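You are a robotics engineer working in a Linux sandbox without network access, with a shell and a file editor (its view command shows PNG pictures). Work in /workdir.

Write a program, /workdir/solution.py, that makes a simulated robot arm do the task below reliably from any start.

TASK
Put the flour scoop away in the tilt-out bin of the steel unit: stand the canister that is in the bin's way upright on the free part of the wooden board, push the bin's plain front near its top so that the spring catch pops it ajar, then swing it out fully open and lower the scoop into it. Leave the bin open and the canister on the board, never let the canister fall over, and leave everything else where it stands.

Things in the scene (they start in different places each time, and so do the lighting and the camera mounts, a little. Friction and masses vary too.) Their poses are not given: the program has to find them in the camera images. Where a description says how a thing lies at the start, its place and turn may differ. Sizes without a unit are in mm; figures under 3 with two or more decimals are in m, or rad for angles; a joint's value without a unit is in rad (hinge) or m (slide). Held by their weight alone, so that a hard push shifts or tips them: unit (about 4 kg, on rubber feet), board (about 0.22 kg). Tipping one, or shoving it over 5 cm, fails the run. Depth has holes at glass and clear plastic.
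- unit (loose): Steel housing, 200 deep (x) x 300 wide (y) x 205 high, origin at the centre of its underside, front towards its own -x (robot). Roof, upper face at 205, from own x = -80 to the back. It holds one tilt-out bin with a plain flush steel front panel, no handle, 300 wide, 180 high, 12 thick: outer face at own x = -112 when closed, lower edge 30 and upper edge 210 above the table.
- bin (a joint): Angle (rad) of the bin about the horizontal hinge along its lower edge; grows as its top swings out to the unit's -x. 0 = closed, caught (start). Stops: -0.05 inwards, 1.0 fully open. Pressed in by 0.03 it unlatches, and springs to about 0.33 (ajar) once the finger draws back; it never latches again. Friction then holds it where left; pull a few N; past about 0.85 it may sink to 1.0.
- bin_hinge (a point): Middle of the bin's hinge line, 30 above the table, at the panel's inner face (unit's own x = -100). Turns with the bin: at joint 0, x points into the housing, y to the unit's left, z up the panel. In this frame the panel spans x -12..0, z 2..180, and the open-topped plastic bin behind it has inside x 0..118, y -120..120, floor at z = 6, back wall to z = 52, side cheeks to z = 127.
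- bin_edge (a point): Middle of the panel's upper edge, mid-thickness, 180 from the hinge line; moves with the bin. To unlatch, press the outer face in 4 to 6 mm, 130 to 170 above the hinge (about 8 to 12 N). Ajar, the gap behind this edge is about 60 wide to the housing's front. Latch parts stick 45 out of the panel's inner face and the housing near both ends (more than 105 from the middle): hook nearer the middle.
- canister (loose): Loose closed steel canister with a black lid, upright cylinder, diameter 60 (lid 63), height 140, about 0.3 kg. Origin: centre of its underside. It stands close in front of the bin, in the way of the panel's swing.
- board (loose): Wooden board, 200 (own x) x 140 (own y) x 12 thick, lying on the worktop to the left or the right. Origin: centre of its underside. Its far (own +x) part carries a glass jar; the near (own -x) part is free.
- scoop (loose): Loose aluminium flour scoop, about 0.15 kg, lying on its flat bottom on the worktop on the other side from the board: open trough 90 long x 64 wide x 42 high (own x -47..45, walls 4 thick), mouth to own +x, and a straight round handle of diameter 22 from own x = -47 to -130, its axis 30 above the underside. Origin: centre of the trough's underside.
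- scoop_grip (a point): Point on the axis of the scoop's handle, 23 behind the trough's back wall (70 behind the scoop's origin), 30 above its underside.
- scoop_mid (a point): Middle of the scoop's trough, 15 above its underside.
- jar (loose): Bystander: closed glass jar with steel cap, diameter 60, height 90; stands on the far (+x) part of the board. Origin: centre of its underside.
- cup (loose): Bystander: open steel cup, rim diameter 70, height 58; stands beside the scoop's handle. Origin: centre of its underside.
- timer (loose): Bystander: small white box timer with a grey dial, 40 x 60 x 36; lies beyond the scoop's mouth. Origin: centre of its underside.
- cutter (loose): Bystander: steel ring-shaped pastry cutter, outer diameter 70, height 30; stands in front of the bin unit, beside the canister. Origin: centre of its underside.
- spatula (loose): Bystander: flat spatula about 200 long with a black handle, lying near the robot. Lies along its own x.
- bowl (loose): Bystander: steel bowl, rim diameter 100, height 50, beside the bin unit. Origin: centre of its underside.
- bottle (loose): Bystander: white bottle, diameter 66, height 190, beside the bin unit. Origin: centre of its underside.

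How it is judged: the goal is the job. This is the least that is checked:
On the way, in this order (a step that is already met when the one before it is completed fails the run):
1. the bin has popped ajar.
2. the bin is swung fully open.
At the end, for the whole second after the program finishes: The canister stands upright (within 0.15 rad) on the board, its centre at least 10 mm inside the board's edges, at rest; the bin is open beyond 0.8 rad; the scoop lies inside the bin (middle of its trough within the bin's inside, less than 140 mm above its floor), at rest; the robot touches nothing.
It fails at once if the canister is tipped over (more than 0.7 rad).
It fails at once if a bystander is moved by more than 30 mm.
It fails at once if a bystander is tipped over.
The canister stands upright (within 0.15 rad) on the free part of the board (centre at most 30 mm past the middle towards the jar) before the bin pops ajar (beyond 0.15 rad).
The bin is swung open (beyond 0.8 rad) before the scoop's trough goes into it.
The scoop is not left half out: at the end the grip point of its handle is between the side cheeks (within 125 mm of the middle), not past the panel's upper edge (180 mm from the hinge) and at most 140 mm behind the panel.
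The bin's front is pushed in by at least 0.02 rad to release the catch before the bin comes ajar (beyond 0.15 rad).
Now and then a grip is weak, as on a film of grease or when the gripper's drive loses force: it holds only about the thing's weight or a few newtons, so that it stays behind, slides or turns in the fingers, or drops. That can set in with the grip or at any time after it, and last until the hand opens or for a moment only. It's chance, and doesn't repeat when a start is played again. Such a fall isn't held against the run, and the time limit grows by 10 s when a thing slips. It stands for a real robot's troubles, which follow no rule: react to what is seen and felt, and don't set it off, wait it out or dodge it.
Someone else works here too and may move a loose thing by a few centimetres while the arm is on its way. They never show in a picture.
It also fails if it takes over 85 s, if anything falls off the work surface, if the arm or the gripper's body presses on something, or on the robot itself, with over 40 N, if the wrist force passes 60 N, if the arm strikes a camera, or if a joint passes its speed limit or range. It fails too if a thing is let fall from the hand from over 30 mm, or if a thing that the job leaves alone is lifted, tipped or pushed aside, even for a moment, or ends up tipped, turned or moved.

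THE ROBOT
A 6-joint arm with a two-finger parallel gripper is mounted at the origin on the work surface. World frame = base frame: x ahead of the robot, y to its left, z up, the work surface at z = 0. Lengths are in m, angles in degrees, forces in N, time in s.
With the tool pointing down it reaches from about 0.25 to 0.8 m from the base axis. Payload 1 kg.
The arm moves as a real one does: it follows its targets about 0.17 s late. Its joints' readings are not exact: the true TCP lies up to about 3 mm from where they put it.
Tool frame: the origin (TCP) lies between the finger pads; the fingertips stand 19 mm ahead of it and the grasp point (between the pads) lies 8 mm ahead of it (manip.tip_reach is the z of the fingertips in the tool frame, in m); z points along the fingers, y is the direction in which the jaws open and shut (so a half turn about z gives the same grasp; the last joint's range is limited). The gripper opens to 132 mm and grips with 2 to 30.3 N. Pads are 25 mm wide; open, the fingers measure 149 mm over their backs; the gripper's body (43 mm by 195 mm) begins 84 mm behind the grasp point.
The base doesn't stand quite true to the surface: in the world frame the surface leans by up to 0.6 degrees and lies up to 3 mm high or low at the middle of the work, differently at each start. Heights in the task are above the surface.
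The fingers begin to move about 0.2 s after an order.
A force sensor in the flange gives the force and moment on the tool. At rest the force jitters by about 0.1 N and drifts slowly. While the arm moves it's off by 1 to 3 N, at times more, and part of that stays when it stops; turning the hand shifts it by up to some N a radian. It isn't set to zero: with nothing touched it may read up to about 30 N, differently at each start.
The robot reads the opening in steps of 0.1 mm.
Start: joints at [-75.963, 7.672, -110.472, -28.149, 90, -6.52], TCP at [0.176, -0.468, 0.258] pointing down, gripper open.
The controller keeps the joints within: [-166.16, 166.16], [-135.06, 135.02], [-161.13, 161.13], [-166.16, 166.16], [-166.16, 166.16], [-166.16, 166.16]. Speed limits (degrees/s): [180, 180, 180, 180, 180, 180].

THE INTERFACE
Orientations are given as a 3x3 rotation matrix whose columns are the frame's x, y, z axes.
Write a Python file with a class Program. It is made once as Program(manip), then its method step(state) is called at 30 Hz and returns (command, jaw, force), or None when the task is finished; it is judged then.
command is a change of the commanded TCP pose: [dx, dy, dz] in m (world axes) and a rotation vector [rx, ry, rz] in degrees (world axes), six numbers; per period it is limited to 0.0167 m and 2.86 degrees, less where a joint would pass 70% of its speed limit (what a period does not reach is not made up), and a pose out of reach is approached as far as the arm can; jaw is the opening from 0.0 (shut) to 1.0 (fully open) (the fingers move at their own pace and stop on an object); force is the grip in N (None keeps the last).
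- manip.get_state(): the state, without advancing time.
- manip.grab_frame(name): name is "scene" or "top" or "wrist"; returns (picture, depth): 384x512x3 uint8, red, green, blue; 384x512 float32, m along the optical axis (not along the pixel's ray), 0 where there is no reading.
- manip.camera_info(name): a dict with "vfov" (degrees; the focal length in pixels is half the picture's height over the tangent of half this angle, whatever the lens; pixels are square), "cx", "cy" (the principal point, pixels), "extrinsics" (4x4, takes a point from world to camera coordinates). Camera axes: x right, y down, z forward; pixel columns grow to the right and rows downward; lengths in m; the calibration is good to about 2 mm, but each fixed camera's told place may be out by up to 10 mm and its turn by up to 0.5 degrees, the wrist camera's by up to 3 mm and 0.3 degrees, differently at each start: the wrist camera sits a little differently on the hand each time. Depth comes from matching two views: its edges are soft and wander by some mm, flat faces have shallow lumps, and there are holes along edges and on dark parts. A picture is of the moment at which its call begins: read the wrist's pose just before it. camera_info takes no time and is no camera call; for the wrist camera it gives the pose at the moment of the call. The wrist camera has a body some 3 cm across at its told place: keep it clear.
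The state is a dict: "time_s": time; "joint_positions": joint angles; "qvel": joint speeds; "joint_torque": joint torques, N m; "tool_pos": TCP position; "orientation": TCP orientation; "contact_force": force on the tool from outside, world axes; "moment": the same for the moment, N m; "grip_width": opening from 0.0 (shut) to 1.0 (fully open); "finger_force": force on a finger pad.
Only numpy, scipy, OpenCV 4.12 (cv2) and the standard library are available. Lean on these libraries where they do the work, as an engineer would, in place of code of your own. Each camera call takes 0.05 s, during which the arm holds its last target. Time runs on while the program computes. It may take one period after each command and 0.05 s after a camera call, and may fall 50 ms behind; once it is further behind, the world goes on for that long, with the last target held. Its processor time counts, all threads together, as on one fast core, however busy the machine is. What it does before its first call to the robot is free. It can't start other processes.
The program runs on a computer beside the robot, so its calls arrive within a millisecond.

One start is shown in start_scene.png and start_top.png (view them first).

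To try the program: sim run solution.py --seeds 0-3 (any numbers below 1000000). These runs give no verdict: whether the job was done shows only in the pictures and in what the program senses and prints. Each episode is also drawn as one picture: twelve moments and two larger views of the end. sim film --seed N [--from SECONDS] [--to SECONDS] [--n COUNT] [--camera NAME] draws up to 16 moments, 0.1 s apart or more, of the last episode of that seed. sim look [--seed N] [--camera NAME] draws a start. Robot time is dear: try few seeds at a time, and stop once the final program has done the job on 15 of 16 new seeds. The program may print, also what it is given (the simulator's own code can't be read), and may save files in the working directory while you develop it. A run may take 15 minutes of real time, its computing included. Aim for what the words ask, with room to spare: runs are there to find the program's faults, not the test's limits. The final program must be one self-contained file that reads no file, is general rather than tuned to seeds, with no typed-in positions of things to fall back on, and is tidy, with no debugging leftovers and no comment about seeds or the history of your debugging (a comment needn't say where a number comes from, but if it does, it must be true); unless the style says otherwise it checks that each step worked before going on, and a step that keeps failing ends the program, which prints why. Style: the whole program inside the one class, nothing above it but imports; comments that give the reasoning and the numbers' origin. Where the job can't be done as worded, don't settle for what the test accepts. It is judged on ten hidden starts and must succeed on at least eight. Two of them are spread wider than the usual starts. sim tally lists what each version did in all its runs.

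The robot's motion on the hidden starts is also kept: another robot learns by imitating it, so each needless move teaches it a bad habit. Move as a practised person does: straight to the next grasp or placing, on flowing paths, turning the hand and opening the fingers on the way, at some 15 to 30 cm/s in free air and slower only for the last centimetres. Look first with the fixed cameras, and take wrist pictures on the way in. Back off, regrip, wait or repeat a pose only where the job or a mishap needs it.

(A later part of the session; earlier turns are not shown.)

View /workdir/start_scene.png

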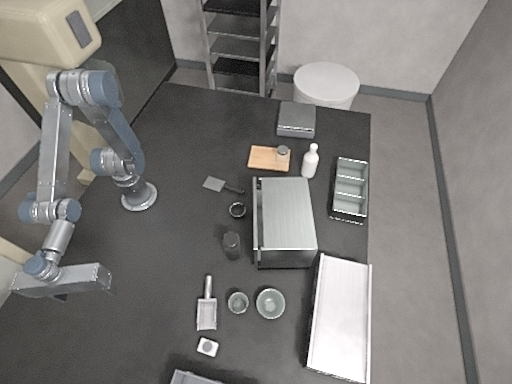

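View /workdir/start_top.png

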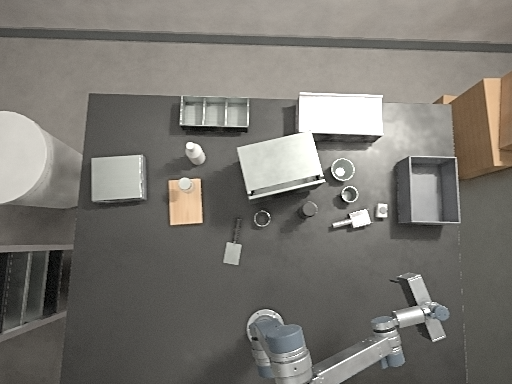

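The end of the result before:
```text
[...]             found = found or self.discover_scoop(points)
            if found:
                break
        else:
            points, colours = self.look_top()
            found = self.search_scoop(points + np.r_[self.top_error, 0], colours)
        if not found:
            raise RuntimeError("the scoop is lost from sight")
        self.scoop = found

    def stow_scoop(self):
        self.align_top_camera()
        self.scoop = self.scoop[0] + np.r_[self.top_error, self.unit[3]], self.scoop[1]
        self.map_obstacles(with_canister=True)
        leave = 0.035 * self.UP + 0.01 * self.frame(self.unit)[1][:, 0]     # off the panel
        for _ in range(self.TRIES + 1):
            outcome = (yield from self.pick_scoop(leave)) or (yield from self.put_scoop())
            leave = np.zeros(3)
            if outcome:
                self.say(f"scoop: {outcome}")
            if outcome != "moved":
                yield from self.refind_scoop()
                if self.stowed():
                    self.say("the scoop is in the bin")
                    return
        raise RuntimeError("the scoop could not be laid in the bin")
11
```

```bash
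cd /workdir && wc -l solution.py && sed -n 1,450p solution.py
```

```bash
cd /workdir && sed -n 451,870p solution.py
```

```bash
cd /workdir && sed -n 871,1300p solution.py; cat ed.py
```

```text
1331 solution.py
import cv2
import numpy as np
from scipy.optimize import least_squares
from scipy.spatial.transform import Rotation


class Program:
    """Clears the canister away, pops and opens the tilt-out bin, and lays the scoop in it.

    The top camera gives the layout and a map of obstacles; the wrist camera corrects each
    target on the way in, as the top camera may be 2 cm out and things may be moved. The job
    is a generator that yields once per control period. Lengths are in m, angles in rad.

    A hand pose is (x, y, z, yaw, roll, lean): yaw is the heading of the wrist camera's side,
    roll turns about that heading, and a positive lean points the fingers towards it.
    A thing's spot is (x, y, yaw, z of its underside).
    """

    # The arm's links, fitted to its joint and TCP readings.
    SHOULDER, UPPER_ARM, FOREARM, WRIST, SIDE_STEP, TOOL = 0.25078, 0.36287, 0.33133, 0.15616, 0.05676, 0.1966
    DOWN = np.diag([1.0, -1.0, -1.0])
    UP = np.array([0.0, 0.0, 1.0])
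    FULL_JAW = 0.132
    GRIP = 30.0                # N; all that is gripped is metal
    CRUISE = 0.27              # m/s in free air
    ACCEL = 0.8                # m/s2
    TURN_ARM = 0.21            # m of path that a radian of turn counts as: 74 degrees/s at cruise
    LEAN = np.radians(15)      # keeps the wrist camera and the fingers' shanks off the panel
    TRIES = 4

    # The obstacle map covers the arm's reach ahead of the base, in layers up to the unit's top.
    MAP_CORNER, MAP_CELL, MAP_SHAPE = np.array([0.15, -0.8]), 0.005, (160, 320)
    LAYERS = np.arange(0.02, 0.2201, 0.01)

    # Boxes (centre, half size) of the bin in the hinge's frame: panel, floor, cheeks.
    BIN = np.array([[[-0.002, 0.0, 0.091], [0.002, 0.150, 0.089]],
                    [[0.059, 0.0, 0.004], [0.059, 0.120, 0.002]],
                    [[0.030, 0.122, 0.064], [0.030, 0.002, 0.063]],
                    [[0.030, -0.122, 0.064], [0.030, 0.002, 0.063]]])
    # The same for the scoop's trough in its own frame: floor, back, sides.
    TROUGH = np.array([[[0.0, 0.0, 0.002], [0.045, 0.032, 0.002]],
                       [[-0.045, 0.0, 0.021], [0.002, 0.032, 0.021]],
                       [[0.0, 0.030, 0.018], [0.045, 0.002, 0.018]],
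                       [[0.0, -0.030, 0.018], [0.045, 0.002, 0.018]]])
    # Its outermost points; the tips of the side walls overhang the mouth by some 5 mm.
    SCOOP_HULL = np.array([[x, y, z] for x in (-0.047, 0.0, 0.05) for y in (-0.032, 0.032) for z in (0.0, 0.042)]
                          + [[0.05, 0.0, 0.0], [-0.13, 0.0, 0.019], [-0.13, 0.0, 0.041]])
    ALL_WAYS = [0, 1, 2, 3, 4, 5]
    SCOOP_OPENING = 0.042      # 10 mm on each side of the handle; the cup stands close by

    def __init__(self, manip):
        cv2.setNumThreads(1)
        self.manip = manip
        self.state = None
        self.pose = self.sent = None       # the pose wanted, and the one commanded so far
        self.opening, self.force = self.FULL_JAW, self.GRIP
        self.forces = []
        self.last_look = -1.0
        self.unit = self.board = self.canister = self.scoop = None
        self.bin_angle = 0.0
        self.clutter = self.field = None
        self.unit_from_top, self.top_error = None, np.zeros(2)
        self.shift, self.wrist_info = np.zeros(6), None
        self.foot = self.axis = self.held = None       # the canister and the scoop, in the tool frame
        self.job = self.run()

    def step(self, state):
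        self.state = state
        self.forces.append(state["contact_force"])
        if self.pose is None:
            self.pose = self.pose_of(state["tool_pos"], state["orientation"])
            self.sent = self.pose.copy()
        try:
            next(self.job)
        except StopIteration:
            return None
        except RuntimeError as reason:
            print(f"Stopped: {reason}")
            return None
        return self.command(), self.opening / self.FULL_JAW, self.force

    def run(self):
        self.survey()
        yield from self.move_canister()
        yield from self.open_bin()
        yield from self.stow_scoop()
        self.say("done")

    def say(self, text):
        print(f"{self.now():5.1f} s: {text}")

    def now(self):
        return self.manip.get_state()["time_s"]

    # ------------------------------------------------------------------ geometry

    @staticmethod
    def about(axis, angle):
        return Rotation.from_euler(axis, angle).as_matrix()

    @staticmethod
    def lattice(*axes):
        return np.stack(np.meshgrid(*axes, indexing="ij"), -1).reshape(-1, len(axes)).astype(float)

    @staticmethod
    def local(points, frame):
        return (points - frame[0]) @ frame[1]

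    @staticmethod
    def world(points, frame):
        return np.asarray(points) @ frame[1].T + frame[0]

    def frame(self, spot):
        """(origin, axes) of a thing standing at a spot."""
        return spot[[0, 1, 3]], self.about("z", spot[2])

    def level_axes(self, forward):
        """Axes with x along a direction and y level."""
        side = np.cross(self.UP, forward)
        side /= np.linalg.norm(side)
        return np.column_stack([forward, side, np.cross(forward, side)])

    def bin_frame(self, angle):
        unit = self.frame(self.unit)
        return self.world([-0.100, 0.0, 0.030], unit), unit[1] @ self.about("y", -angle)

    def axes(self, poses):
        return Rotation.from_euler("ZXY", poses[..., 3:] * [1, 1, -1]).as_matrix() @ self.DOWN

    def pose_of(self, position, axes):
        """Hand pose(s), with the yaw wound to lie within a half turn of the arm's own heading,
        so that interpolating between poses never runs the last joint through its stop."""
        angles = Rotation.from_matrix(axes @ self.DOWN).as_euler("ZXY") * [1, 1, -1]
        poses = np.concatenate([position, angles], -1)
        joints = self.arm(np.atleast_2d(poses))[0].reshape(poses.shape)
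        poses[..., 3] += 2 * np.pi * np.round((joints[..., 0] - joints[..., 5] - poses[..., 3]) / (2 * np.pi))
        return poses

    def hand_at(self, point, tool_point, yaw, lean):
        """The hand pose that puts a point of the tool on a point of the world."""
        axes = self.axes(np.array([0, 0, 0, yaw, 0, lean]))
        return self.pose_of(point - axes @ tool_point, axes)

    def arm(self, poses):
        """Inverse kinematics, elbow up: the joint angles, and points along forearm and wrist."""
        axes = self.axes(poses)
        z = axes[:, :, 2]
        centre = poses[:, :3] - self.TOOL * z
        q1 = np.arctan2(centre[:, 1], centre[:, 0]) - np.arcsin(self.SIDE_STEP / np.hypot(*centre[:, :2].T))
        out = np.c_[np.cos(q1), np.sin(q1), 0 * q1]
        side = np.c_[-np.sin(q1), np.cos(q1), 0 * q1]
        link = np.cross(z, side)
        link /= np.linalg.norm(link, axis=1, keepdims=True)
        knuckle = centre - self.WRIST * link
        r, h = (knuckle * out).sum(1), knuckle[:, 2] - self.SHOULDER
        a, b = self.UPPER_ARM, self.FOREARM
        bend = np.arccos(np.clip((r * r + h * h - a * a - b * b) / (2 * a * b), -1, 1))
        q2 = np.arctan2(r, h) - np.arctan2(b * np.sin(bend), a + b * np.cos(bend))
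        q4 = np.arctan2((link * out).sum(1), link[:, 2]) - q2 - bend
        q5 = np.pi - np.arccos((z * side).sum(1))
        q6 = -np.arctan2((axes[:, :, 1] * link).sum(1), (axes[:, :, 0] * link).sum(1))
        elbow = a * np.sin(q2)[:, None] * out + (self.SHOULDER + a * np.cos(q2))[:, None] * self.UP
        housing = knuckle - 0.03 * side
        links = np.stack([centre + 0.04 * z, centre, (centre + knuckle) / 2, housing, (3 * housing + elbow) / 4], 1)
        return np.c_[q1, q2, -bend, q4, q5, q6], links

    # ------------------------------------------------------------------ seeing

    def unproject(self, info, depth, stride=1):
        focal = depth.shape[0] / 2 / np.tan(np.radians(info["vfov"]) / 2)
        u = (np.arange(0, depth.shape[1], stride, dtype=np.float32) - info["cx"]) / focal
        v = (np.arange(0, depth.shape[0], stride, dtype=np.float32) - info["cy"]) / focal
        d = depth[::stride, ::stride]
        to_world = np.linalg.inv(info["extrinsics"])
        return np.dstack([d * u, d * v[:, None], d]) @ to_world[:3, :3].T + to_world[:3, 3]

    def look_top(self):
        """Points, with z the height above the worktop, and their colours; the arm is left out."""
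        info = self.manip.camera_info("top")
        shots = [self.manip.grab_frame("top") for _ in range(2)]    # two, to thin the noise
        depths = np.array([depth for _, depth in shots])
        count = (depths > 0).sum(0)
        points = self.unproject(info, depths.sum(0) / np.maximum(count, 1))
        arm = cv2.dilate(((points[..., 2] > 0.245) & (count > 0)).astype(np.uint8), np.ones((7, 7)))
        cell = (points[..., :2] - self.MAP_CORNER) / self.MAP_CELL
        keep = (count > 0) & (arm == 0) & (points[..., 2] > -0.04) & ((cell > 0) & (cell < self.MAP_SHAPE)).all(-1)
        points, colours = points[keep], shots[0][0][keep].astype(float)
        sample = points[::9]
        design, plane = np.c_[sample[:, :2], np.ones(len(sample))], np.array([0, 0, np.median(sample[:, 2])])
        for band in (0.02, 0.01, 0.006):
            flat = np.abs(sample[:, 2] - design @ plane) < band
            plane = np.linalg.lstsq(design[flat], sample[flat, 2], rcond=None)[0]
        points[:, 2] -= points[:, :2] @ plane[:2] + plane[2]
        return points, colours

    def look_wrist(self):
        """World points and their colours, without the fingers, and the tool's frame at that moment."""
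        state, info = self.manip.get_state(), self.manip.camera_info("wrist")
        picture, depth = self.manip.grab_frame("wrist")
        self.last_look, self.wrist_info = state["time_s"], info
        tool = state["tool_pos"], state["orientation"]
        points, depth = self.unproject(info, depth, 2), depth[::2, ::2]
        x, y, z = np.moveaxis(self.local(points, tool), -1, 0)
        beyond_pad = np.abs(y) - state["grip_width"] * self.FULL_JAW / 2
        finger = (np.abs(x) < 0.017) & (beyond_pad > -0.002) & (beyond_pad < 0.014) & (z < 0.02)
        hand = (finger | (z < -0.066) & (np.abs(x) < 0.03)) & (depth > 0)
        # Soft depth edges smear between near and far things: drop the steepest pixels.
        box = np.ones((3, 3))
        jump = cv2.dilate(depth, box) - cv2.erode(np.where(depth > 0, depth, 9).astype(np.float32), box)
        keep = (depth > 0) & (jump < 0.04) & (cv2.dilate(hand.astype(np.uint8), box, iterations=3) == 0)
        return points[keep], picture[::2, ::2][keep].astype(float), tool

    def match(self, points, votes, shape, size, guess, reach, turns, cell, hidden=0.0):
        """Slides and turns an outline over a plan view of the points.

        Each point votes +1 (part of the thing), -1 (not) or 0, in one or more columns; shape(x, y) is
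        positive on the thing and negative around it, within the half extents `size`. Unseen places count
        for nothing, which draws the outline towards what is seen: `hidden` (0..1) takes that pull away
        for a thing that is partly out of sight. Returns (x, y, yaw), the share of the outline that was
        seen, and how well that share agrees (-1..1).
        """
        nx, ny = np.ceil(np.array(size) / cell).astype(int)
        kernel = shape(*np.meshgrid(np.arange(-nx, nx + 1) * cell, np.arange(-ny, ny + 1) * cell)).astype(np.float32)
        slide = int(reach / cell)
        half = int(np.hypot(nx + slide, ny + slide)) + 1
        n = 2 * half + 1
        index = np.rint((points[:, :2] - guess[:2]) / cell).astype(int) + half
        inside = ((index >= 0) & (index < n)).all(1)
        index, votes = index[inside] @ [1, n], np.atleast_2d(votes[inside].T)
        total, count = (cv2.GaussianBlur(np.dstack([np.bincount(index, w, n * n).reshape(n, n) for w in weights]).astype(np.float32),
                                         (3, 3), 0.6) for weights in (votes, np.abs(votes)))
        plan = total / np.maximum(count, 0.15)
        # Where an edge is out of sight the score is flat: a slight pull keeps the guess there.
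        steps = np.arange(-slide, slide + 1) / slide
        pull = 0.004 * np.abs(kernel).sum() * np.hypot(*np.meshgrid(steps, steps))
        best = None
        for turn in turns:
            axes = self.about("z", guess[2] + turn)[:2, :2]
            warp = np.c_[axes, half - axes @ [nx + slide, ny + slide]]
            view = cv2.warpAffine(plan, warp, (2 * (nx + slide) + 1, 2 * (ny + slide) + 1),
                                  flags=cv2.INTER_LINEAR | cv2.WARP_INVERSE_MAP)
            scores = cv2.matchTemplate(view, kernel, cv2.TM_CCORR) - pull
            if hidden:
                scores -= hidden * cv2.matchTemplate(np.abs(view), np.abs(kernel), cv2.TM_CCORR)
            _, score, _, (i, j) = cv2.minMaxLoc(scores)
            if best is None or score > best[0]:
                spot = np.r_[guess[:2] + axes @ [i - slide, j - slide] * cell, guess[2] + turn]
                best = score, spot, view[j:j + 2 * ny + 1, i:i + 2 * nx + 1] * kernel
        _, spot, fit = best
        seen = np.abs(fit[kernel > 0]).sum() / kernel[kernel > 0].sum()
        return spot, seen, fit.sum() / max(np.abs(fit).sum(), 1e-6)

    def level(self, points, spot, where, nominal, band=0.012):
        """Adds z to a matched (x, y, yaw), from a face of the thing that is `nominal` above its underside."""
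        x, y, z = self.local(points, self.frame(np.r_[spot, 0])).T
        z = z[where(x, y) & (np.abs(z - nominal) < band)]
        return np.r_[spot, np.median(z) - nominal] if len(z) > 8 else None

    def find_unit(self, points, guess, reach, turns, cell):
        """The closed unit, by its roof and the panel's upper edge with the slit between them."""
        def shape(x, y):
            across = np.abs(y) < 0.150
            panel = across & (x > -0.112) & (x < -0.100)
            roof = across & (x > -0.080) & (x < 0.100)
            slit = (np.abs(y) < 0.100) & (x > -0.098) & (x < -0.082)
            return 3.0 * panel + 0.5 * roof - slit - (~across | (x < -0.112) | (x > 0.100))
        z = points[:, 2]
        spot, seen, agree = self.match(points, 1.0 * (z > 0.19) - (z < 0.17), shape, (0.135, 0.175), guess, reach, turns, cell)
        if seen < 0.15 or agree < 0.7:
            return None
        return self.level(points, spot, lambda x, y: (np.abs(x + 0.106) < 0.004) & (np.abs(y) < 0.14), 0.210, 0.02)

    def track_unit(self, points):
        """Corrects the closed unit's spot from a wrist picture of the panel's upper part."""
        x, y, z = self.local(points, self.frame(self.unit)).T
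        high = (np.abs(x + 0.112) < 0.06) & (z > 0.165) & (z < 0.23)
        xh, strip = x[high], np.rint(y[high] / 0.01)
        front = [(np.percentile(xh[strip == k], 20), 0.01 * k) for k in range(-12, 13) if (strip == k).sum() > 15]
        if len(front) < 10:
            return
        dx, dy, x0, y0 = cv2.fitLine(np.float32(front), cv2.DIST_L1, 0, 1e-4, 1e-4).ravel()
        behind = x - x0 - (y - y0) * dx / dy
        edge = high & (behind > 0.003) & (behind < 0.010)
        if edge.sum() < 100 or abs(dx / dy) > 0.25:
            return
        top = np.median(z[edge])
        if abs(top - 0.210) > 0.015:
            return
        # An end of the face tells where the middle is, unless it is only the picture's border.
        span = np.sort(y[(z > top - 0.055) & (np.abs(behind) < 0.004)])
        span = max(np.split(span, np.flatnonzero(np.diff(span) > 0.006) + 1), key=len)
        middles = [end - 0.150 * side for side, end in ((-1, span[0]), (1, span[-1])) if self.in_view(
            self.world([x0 + (end - y0) * dx / dy, end + 0.012 * side, top - 0.045], self.frame(self.unit)))]
        middle = np.mean(middles) if middles and abs(np.mean(middles)) < 0.06 else 0.0
        face = self.world([x0 + (middle - y0) * dx / dy, middle, top - 0.210], self.frame(self.unit))
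        yaw = self.unit[2] - np.arctan(dx / dy)
        self.unit = np.insert(face + self.about("z", yaw) @ [0.112, 0, 0], 2, yaw)

    def in_view(self, point):
        """Whether a point lay inside the last wrist picture."""
        x, y, z = self.wrist_info["extrinsics"][:3] @ np.r_[point, 1]
        half_height = z * np.tan(np.radians(self.wrist_info["vfov"]) / 2)
        return abs(y) < 0.96 * half_height and abs(x) < 0.96 * half_height * 4 / 3

    def find_canister(self, points, guess, reach, cell, stands_on=0.0):
        """The upright canister, by its lid."""
        def shape(x, y):
            r = np.hypot(x, y)
            return 1.0 * (r < 0.030) - ((r > 0.030) & (r < 0.044))
        over = points[:, 2] - stands_on - 0.140
        votes = 1.0 * (np.abs(over) < 0.016) - (over > 0.02) - (over < -0.11)       # its own side abstains
        spot, seen, agree = self.match(points, votes, shape, (0.044, 0.044), guess, reach, [0], cell)
        if seen < 0.6 or agree < 0.6:
            return None
        return self.level(points, spot, lambda x, y: np.hypot(x, y) < 0.02, 0.140, 0.03)

    @staticmethod
    def wooden(colours):
        """Clearly more red than blue: all else on the worktop is grey."""
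        return colours[:, 0] - colours[:, 2] > 0.07 * colours.sum(1) + 5

    def find_board(self, points, colours, guess, reach, turns, cell):
        """The board, by its colour."""
        def shape(x, y):
            return np.where((np.abs(x) < 0.100) & (np.abs(y) < 0.070), 1.0, -1.0)
        wood = self.wooden(colours)
        votes = np.where(wood, 1.0, -1.0) * (points[:, 2] < 0.025)
        spot, seen, agree = self.match(points, votes, shape, (0.120, 0.090), guess, reach, turns, cell, 0.75)
        if seen < 0.3 or agree < 0.65:
            return None
        return self.level(points[wood], spot, lambda x, y: (np.abs(x) < 0.09) & (np.abs(y) < 0.06), 0.012, 0.015)

    def find_scoop(self, points, colours, guess, reach, turns, cell):
        """(x, y, yaw) of the scoop lying on the worktop: its handle and walls stand up, and all of it is
        brighter than the worktop around it (the spatula, much like it in plan, has a black handle)."""
        def shape(x, y):
            y = np.abs(y)
            handle = (x > -0.130) & (x < -0.047) & (y < 0.011)
            trough = (x > -0.049) & (x < 0.048) & (y < 0.034)
            hollow = trough & (x > -0.040) & (y < 0.022)
            near = ((x < -0.047) & (y < 0.029) | (x > -0.062) & (y < 0.048)) & (x < 0.06)
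            return np.dstack([np.select([handle, hollow, trough, near], weights)
                              for weights in ([1.5, -0.3, 0.7, -0.7], [1.5, 0.5, 0.5, -0.5])])
        z, grey = points[:, 2], colours.mean(1)
        flat = np.abs(z - np.median(z[np.abs(z) < 0.012])) < 0.006
        tile = np.clip((points[:, :2] + 1) / 0.04, 0, 49).astype(int) @ [50, 1]
        total, count = (cv2.blur(np.bincount(tile, w, 2500).reshape(50, 50), (5, 5)) for w in (grey * flat, 1.0 * flat))
        worktop = (total / np.maximum(count, 1e-3)).ravel()[tile]
        votes = np.clip(np.c_[(z - 0.014) / 0.008, (grey - worktop - 25) / 15], -1, 1) * (z < 0.07)[:, None]
        spot, seen, agree = self.match(points, votes, shape, (0.142, 0.048), guess, reach, turns, cell)
        return spot if seen > 0.45 and agree > 0.45 else None

    def measure_bin(self, points):
        """The bin's angle, from the part of the panel near its upper edge; None if out of sight."""
        x, y, z = self.local(points, self.bin_frame(0.0)).T
        angle, radius = np.arctan2(-x, z), np.hypot(x, z)
        angle = angle[(np.abs(y) < 0.09) & (radius > 0.165) & (radius < 0.186) & (angle > -0.04) & (angle < 1.15)]
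        if len(angle) < 150:
            return None
        # The least angle in the cluster is the inner face's.
        return np.percentile(angle[np.abs(angle - np.median(angle)) < 0.1], 15)

    @staticmethod
    def box_distance(points, boxes):
        return np.linalg.norm(np.maximum(np.abs(points[..., None, :] - boxes[:, 0]) - boxes[:, 1], 0), axis=-1).min(-1)

    def track_open_bin(self, points):
        """Whether the points show the open bin somewhere else than thought; if so the unit's spot is corrected."""
        x, y, z = self.local(points, self.bin_frame(self.bin_angle)).T
        points = points[(np.abs(x - 0.01) < 0.045) & (np.abs(y) < 0.14) & (np.abs(z - 0.09) < 0.085)
                        & (points[:, 2] > self.unit[3] + 0.04)]
        if len(points) < 4000:
            return False
        own, unit = self.local(points[::len(points) // 150], self.frame(self.unit)), self.frame(self.unit)
        hinge, tilt = np.array([-0.100, 0.0, 0.030]), self.about("y", -self.bin_angle)

        def misfit(moves):
            seen = (own - moves[:, None] * [1, 1, 0]) @ self.about("z", moves[:, 2])
            return np.minimum(self.box_distance((seen - hinge) @ tilt, self.BIN), 0.01).mean(1)

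        present = misfit(np.zeros((1, 3)))[0]
        if present < 0.005:
            return False
        moves = self.lattice(np.arange(-0.05, 0.051, 0.005), np.arange(-0.045, 0.046, 0.015), np.radians([0, -5, 5]))
        scores = misfit(moves) + np.abs(moves) @ [0.002, 0.005, 0.002]
        if scores.min() > 0.4 * present:
            return False
        x, y, turn = moves[scores.argmin()]
        self.unit = np.insert(self.world([x, y, 0], unit), 2, self.unit[2] + turn)
        return True

    def scoop_distance(self, points):
        """Distance of points, given in the scoop's frame, from its surface."""
        trough = self.box_distance(points, self.TROUGH)
        radial = np.hypot(points[..., 1], points[..., 2] - 0.030) - 0.011
        return np.minimum(trough, np.hypot(radial, np.maximum(np.abs(points[..., 0] + 0.0885) - 0.0415, 0)))

    def fit_scoop(self, points, frame, pivot, free, steps=8):
        """Moves the scoop's frame onto the points, along those of (three turns about the pivot, three
        shifts) that are listed in `free`. Returns the frame and the share of points that lie on it."""
        points = points[::max(len(points) // 250, 1)]

        def moved(values):
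            change = np.zeros(6)
            change[free] = values
            turn = cv2.Rodrigues(20 * change[:3])[0]                   # turns are counted as arcs at 50 mm
            return pivot + turn @ (frame[0] - pivot) + change[3:], turn @ frame[1]

        def misfit(values):
            return np.r_[self.scoop_distance(self.local(points, moved(values))), 0.2 * values]

        fit = least_squares(misfit, np.zeros(len(free)), loss="cauchy", f_scale=0.003, x_scale=0.01, max_nfev=steps)
        return moved(fit.x), np.mean(fit.fun[:len(points)] < 0.004)

    def settle_scoop(self, points, frame, free, least=0.65):
        """Refines a rough frame of the lying scoop on the points around it; None if they do not bear it out."""
        points = points[np.linalg.norm(points - self.world([-0.04, 0, 0.02], frame), axis=1) < 0.11]
        own = self.local(points, frame)
        lowest = self.world(self.SCOOP_HULL, frame)[:, 2].min()
        points = points[(self.scoop_distance(own) < 0.010) & (points[:, 2] > lowest + 0.012)]
        if len(points) < 150:
            return None
        frame, share = self.fit_scoop(points, frame, self.world([-0.06, 0, 0.03], frame), free)
        return frame if share > least else None

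    def discover_scoop(self, points):
        """The scoop in any attitude, among the points that stand clear of everything known."""
        points = points[points[:, 2] > np.median(points[points[:, 2] < 0.012, 2].tolist() or [0]) + 0.008][::2]
        points = points[self.distance(points) > 0.011]
        labels, best = self.patches(points, 3), (None, 0.6)
        for label in np.flatnonzero(np.bincount(labels) > 100):
            patch = points[labels == label]
            axis = np.linalg.eigh(np.cov(patch.T))[1][:, 2]
            low, high = np.percentile(patch @ axis, [1, 99])
            if not 0.11 < high - low < 0.24:
                continue
            centre = patch.mean(0) + axis * ((low + high) / 2 - patch.mean(0) @ axis)
            for sign, quarter in self.lattice([1, -1], range(4)):
                axes = self.level_axes(sign * axis) @ self.about("x", quarter * np.pi / 2)
                start = centre - 0.008 * self.UP - axes @ [-0.042, 0, 0.026], axes
                found = self.fit_scoop(patch, start, centre, self.ALL_WAYS, 15)
                best = max(best, found, key=lambda candidate: candidate[1])
        return best[0]

    def patches(self, points, bridge):
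        """Labels the points by connected patch in plan, bridging gaps of that many map cells."""
        mask, cells = np.zeros(self.MAP_SHAPE, np.uint8), self.map_cells(points)
        mask[cells] = 1
        return cv2.connectedComponents(cv2.dilate(mask, np.ones((bridge, bridge))))[1][cells]
```

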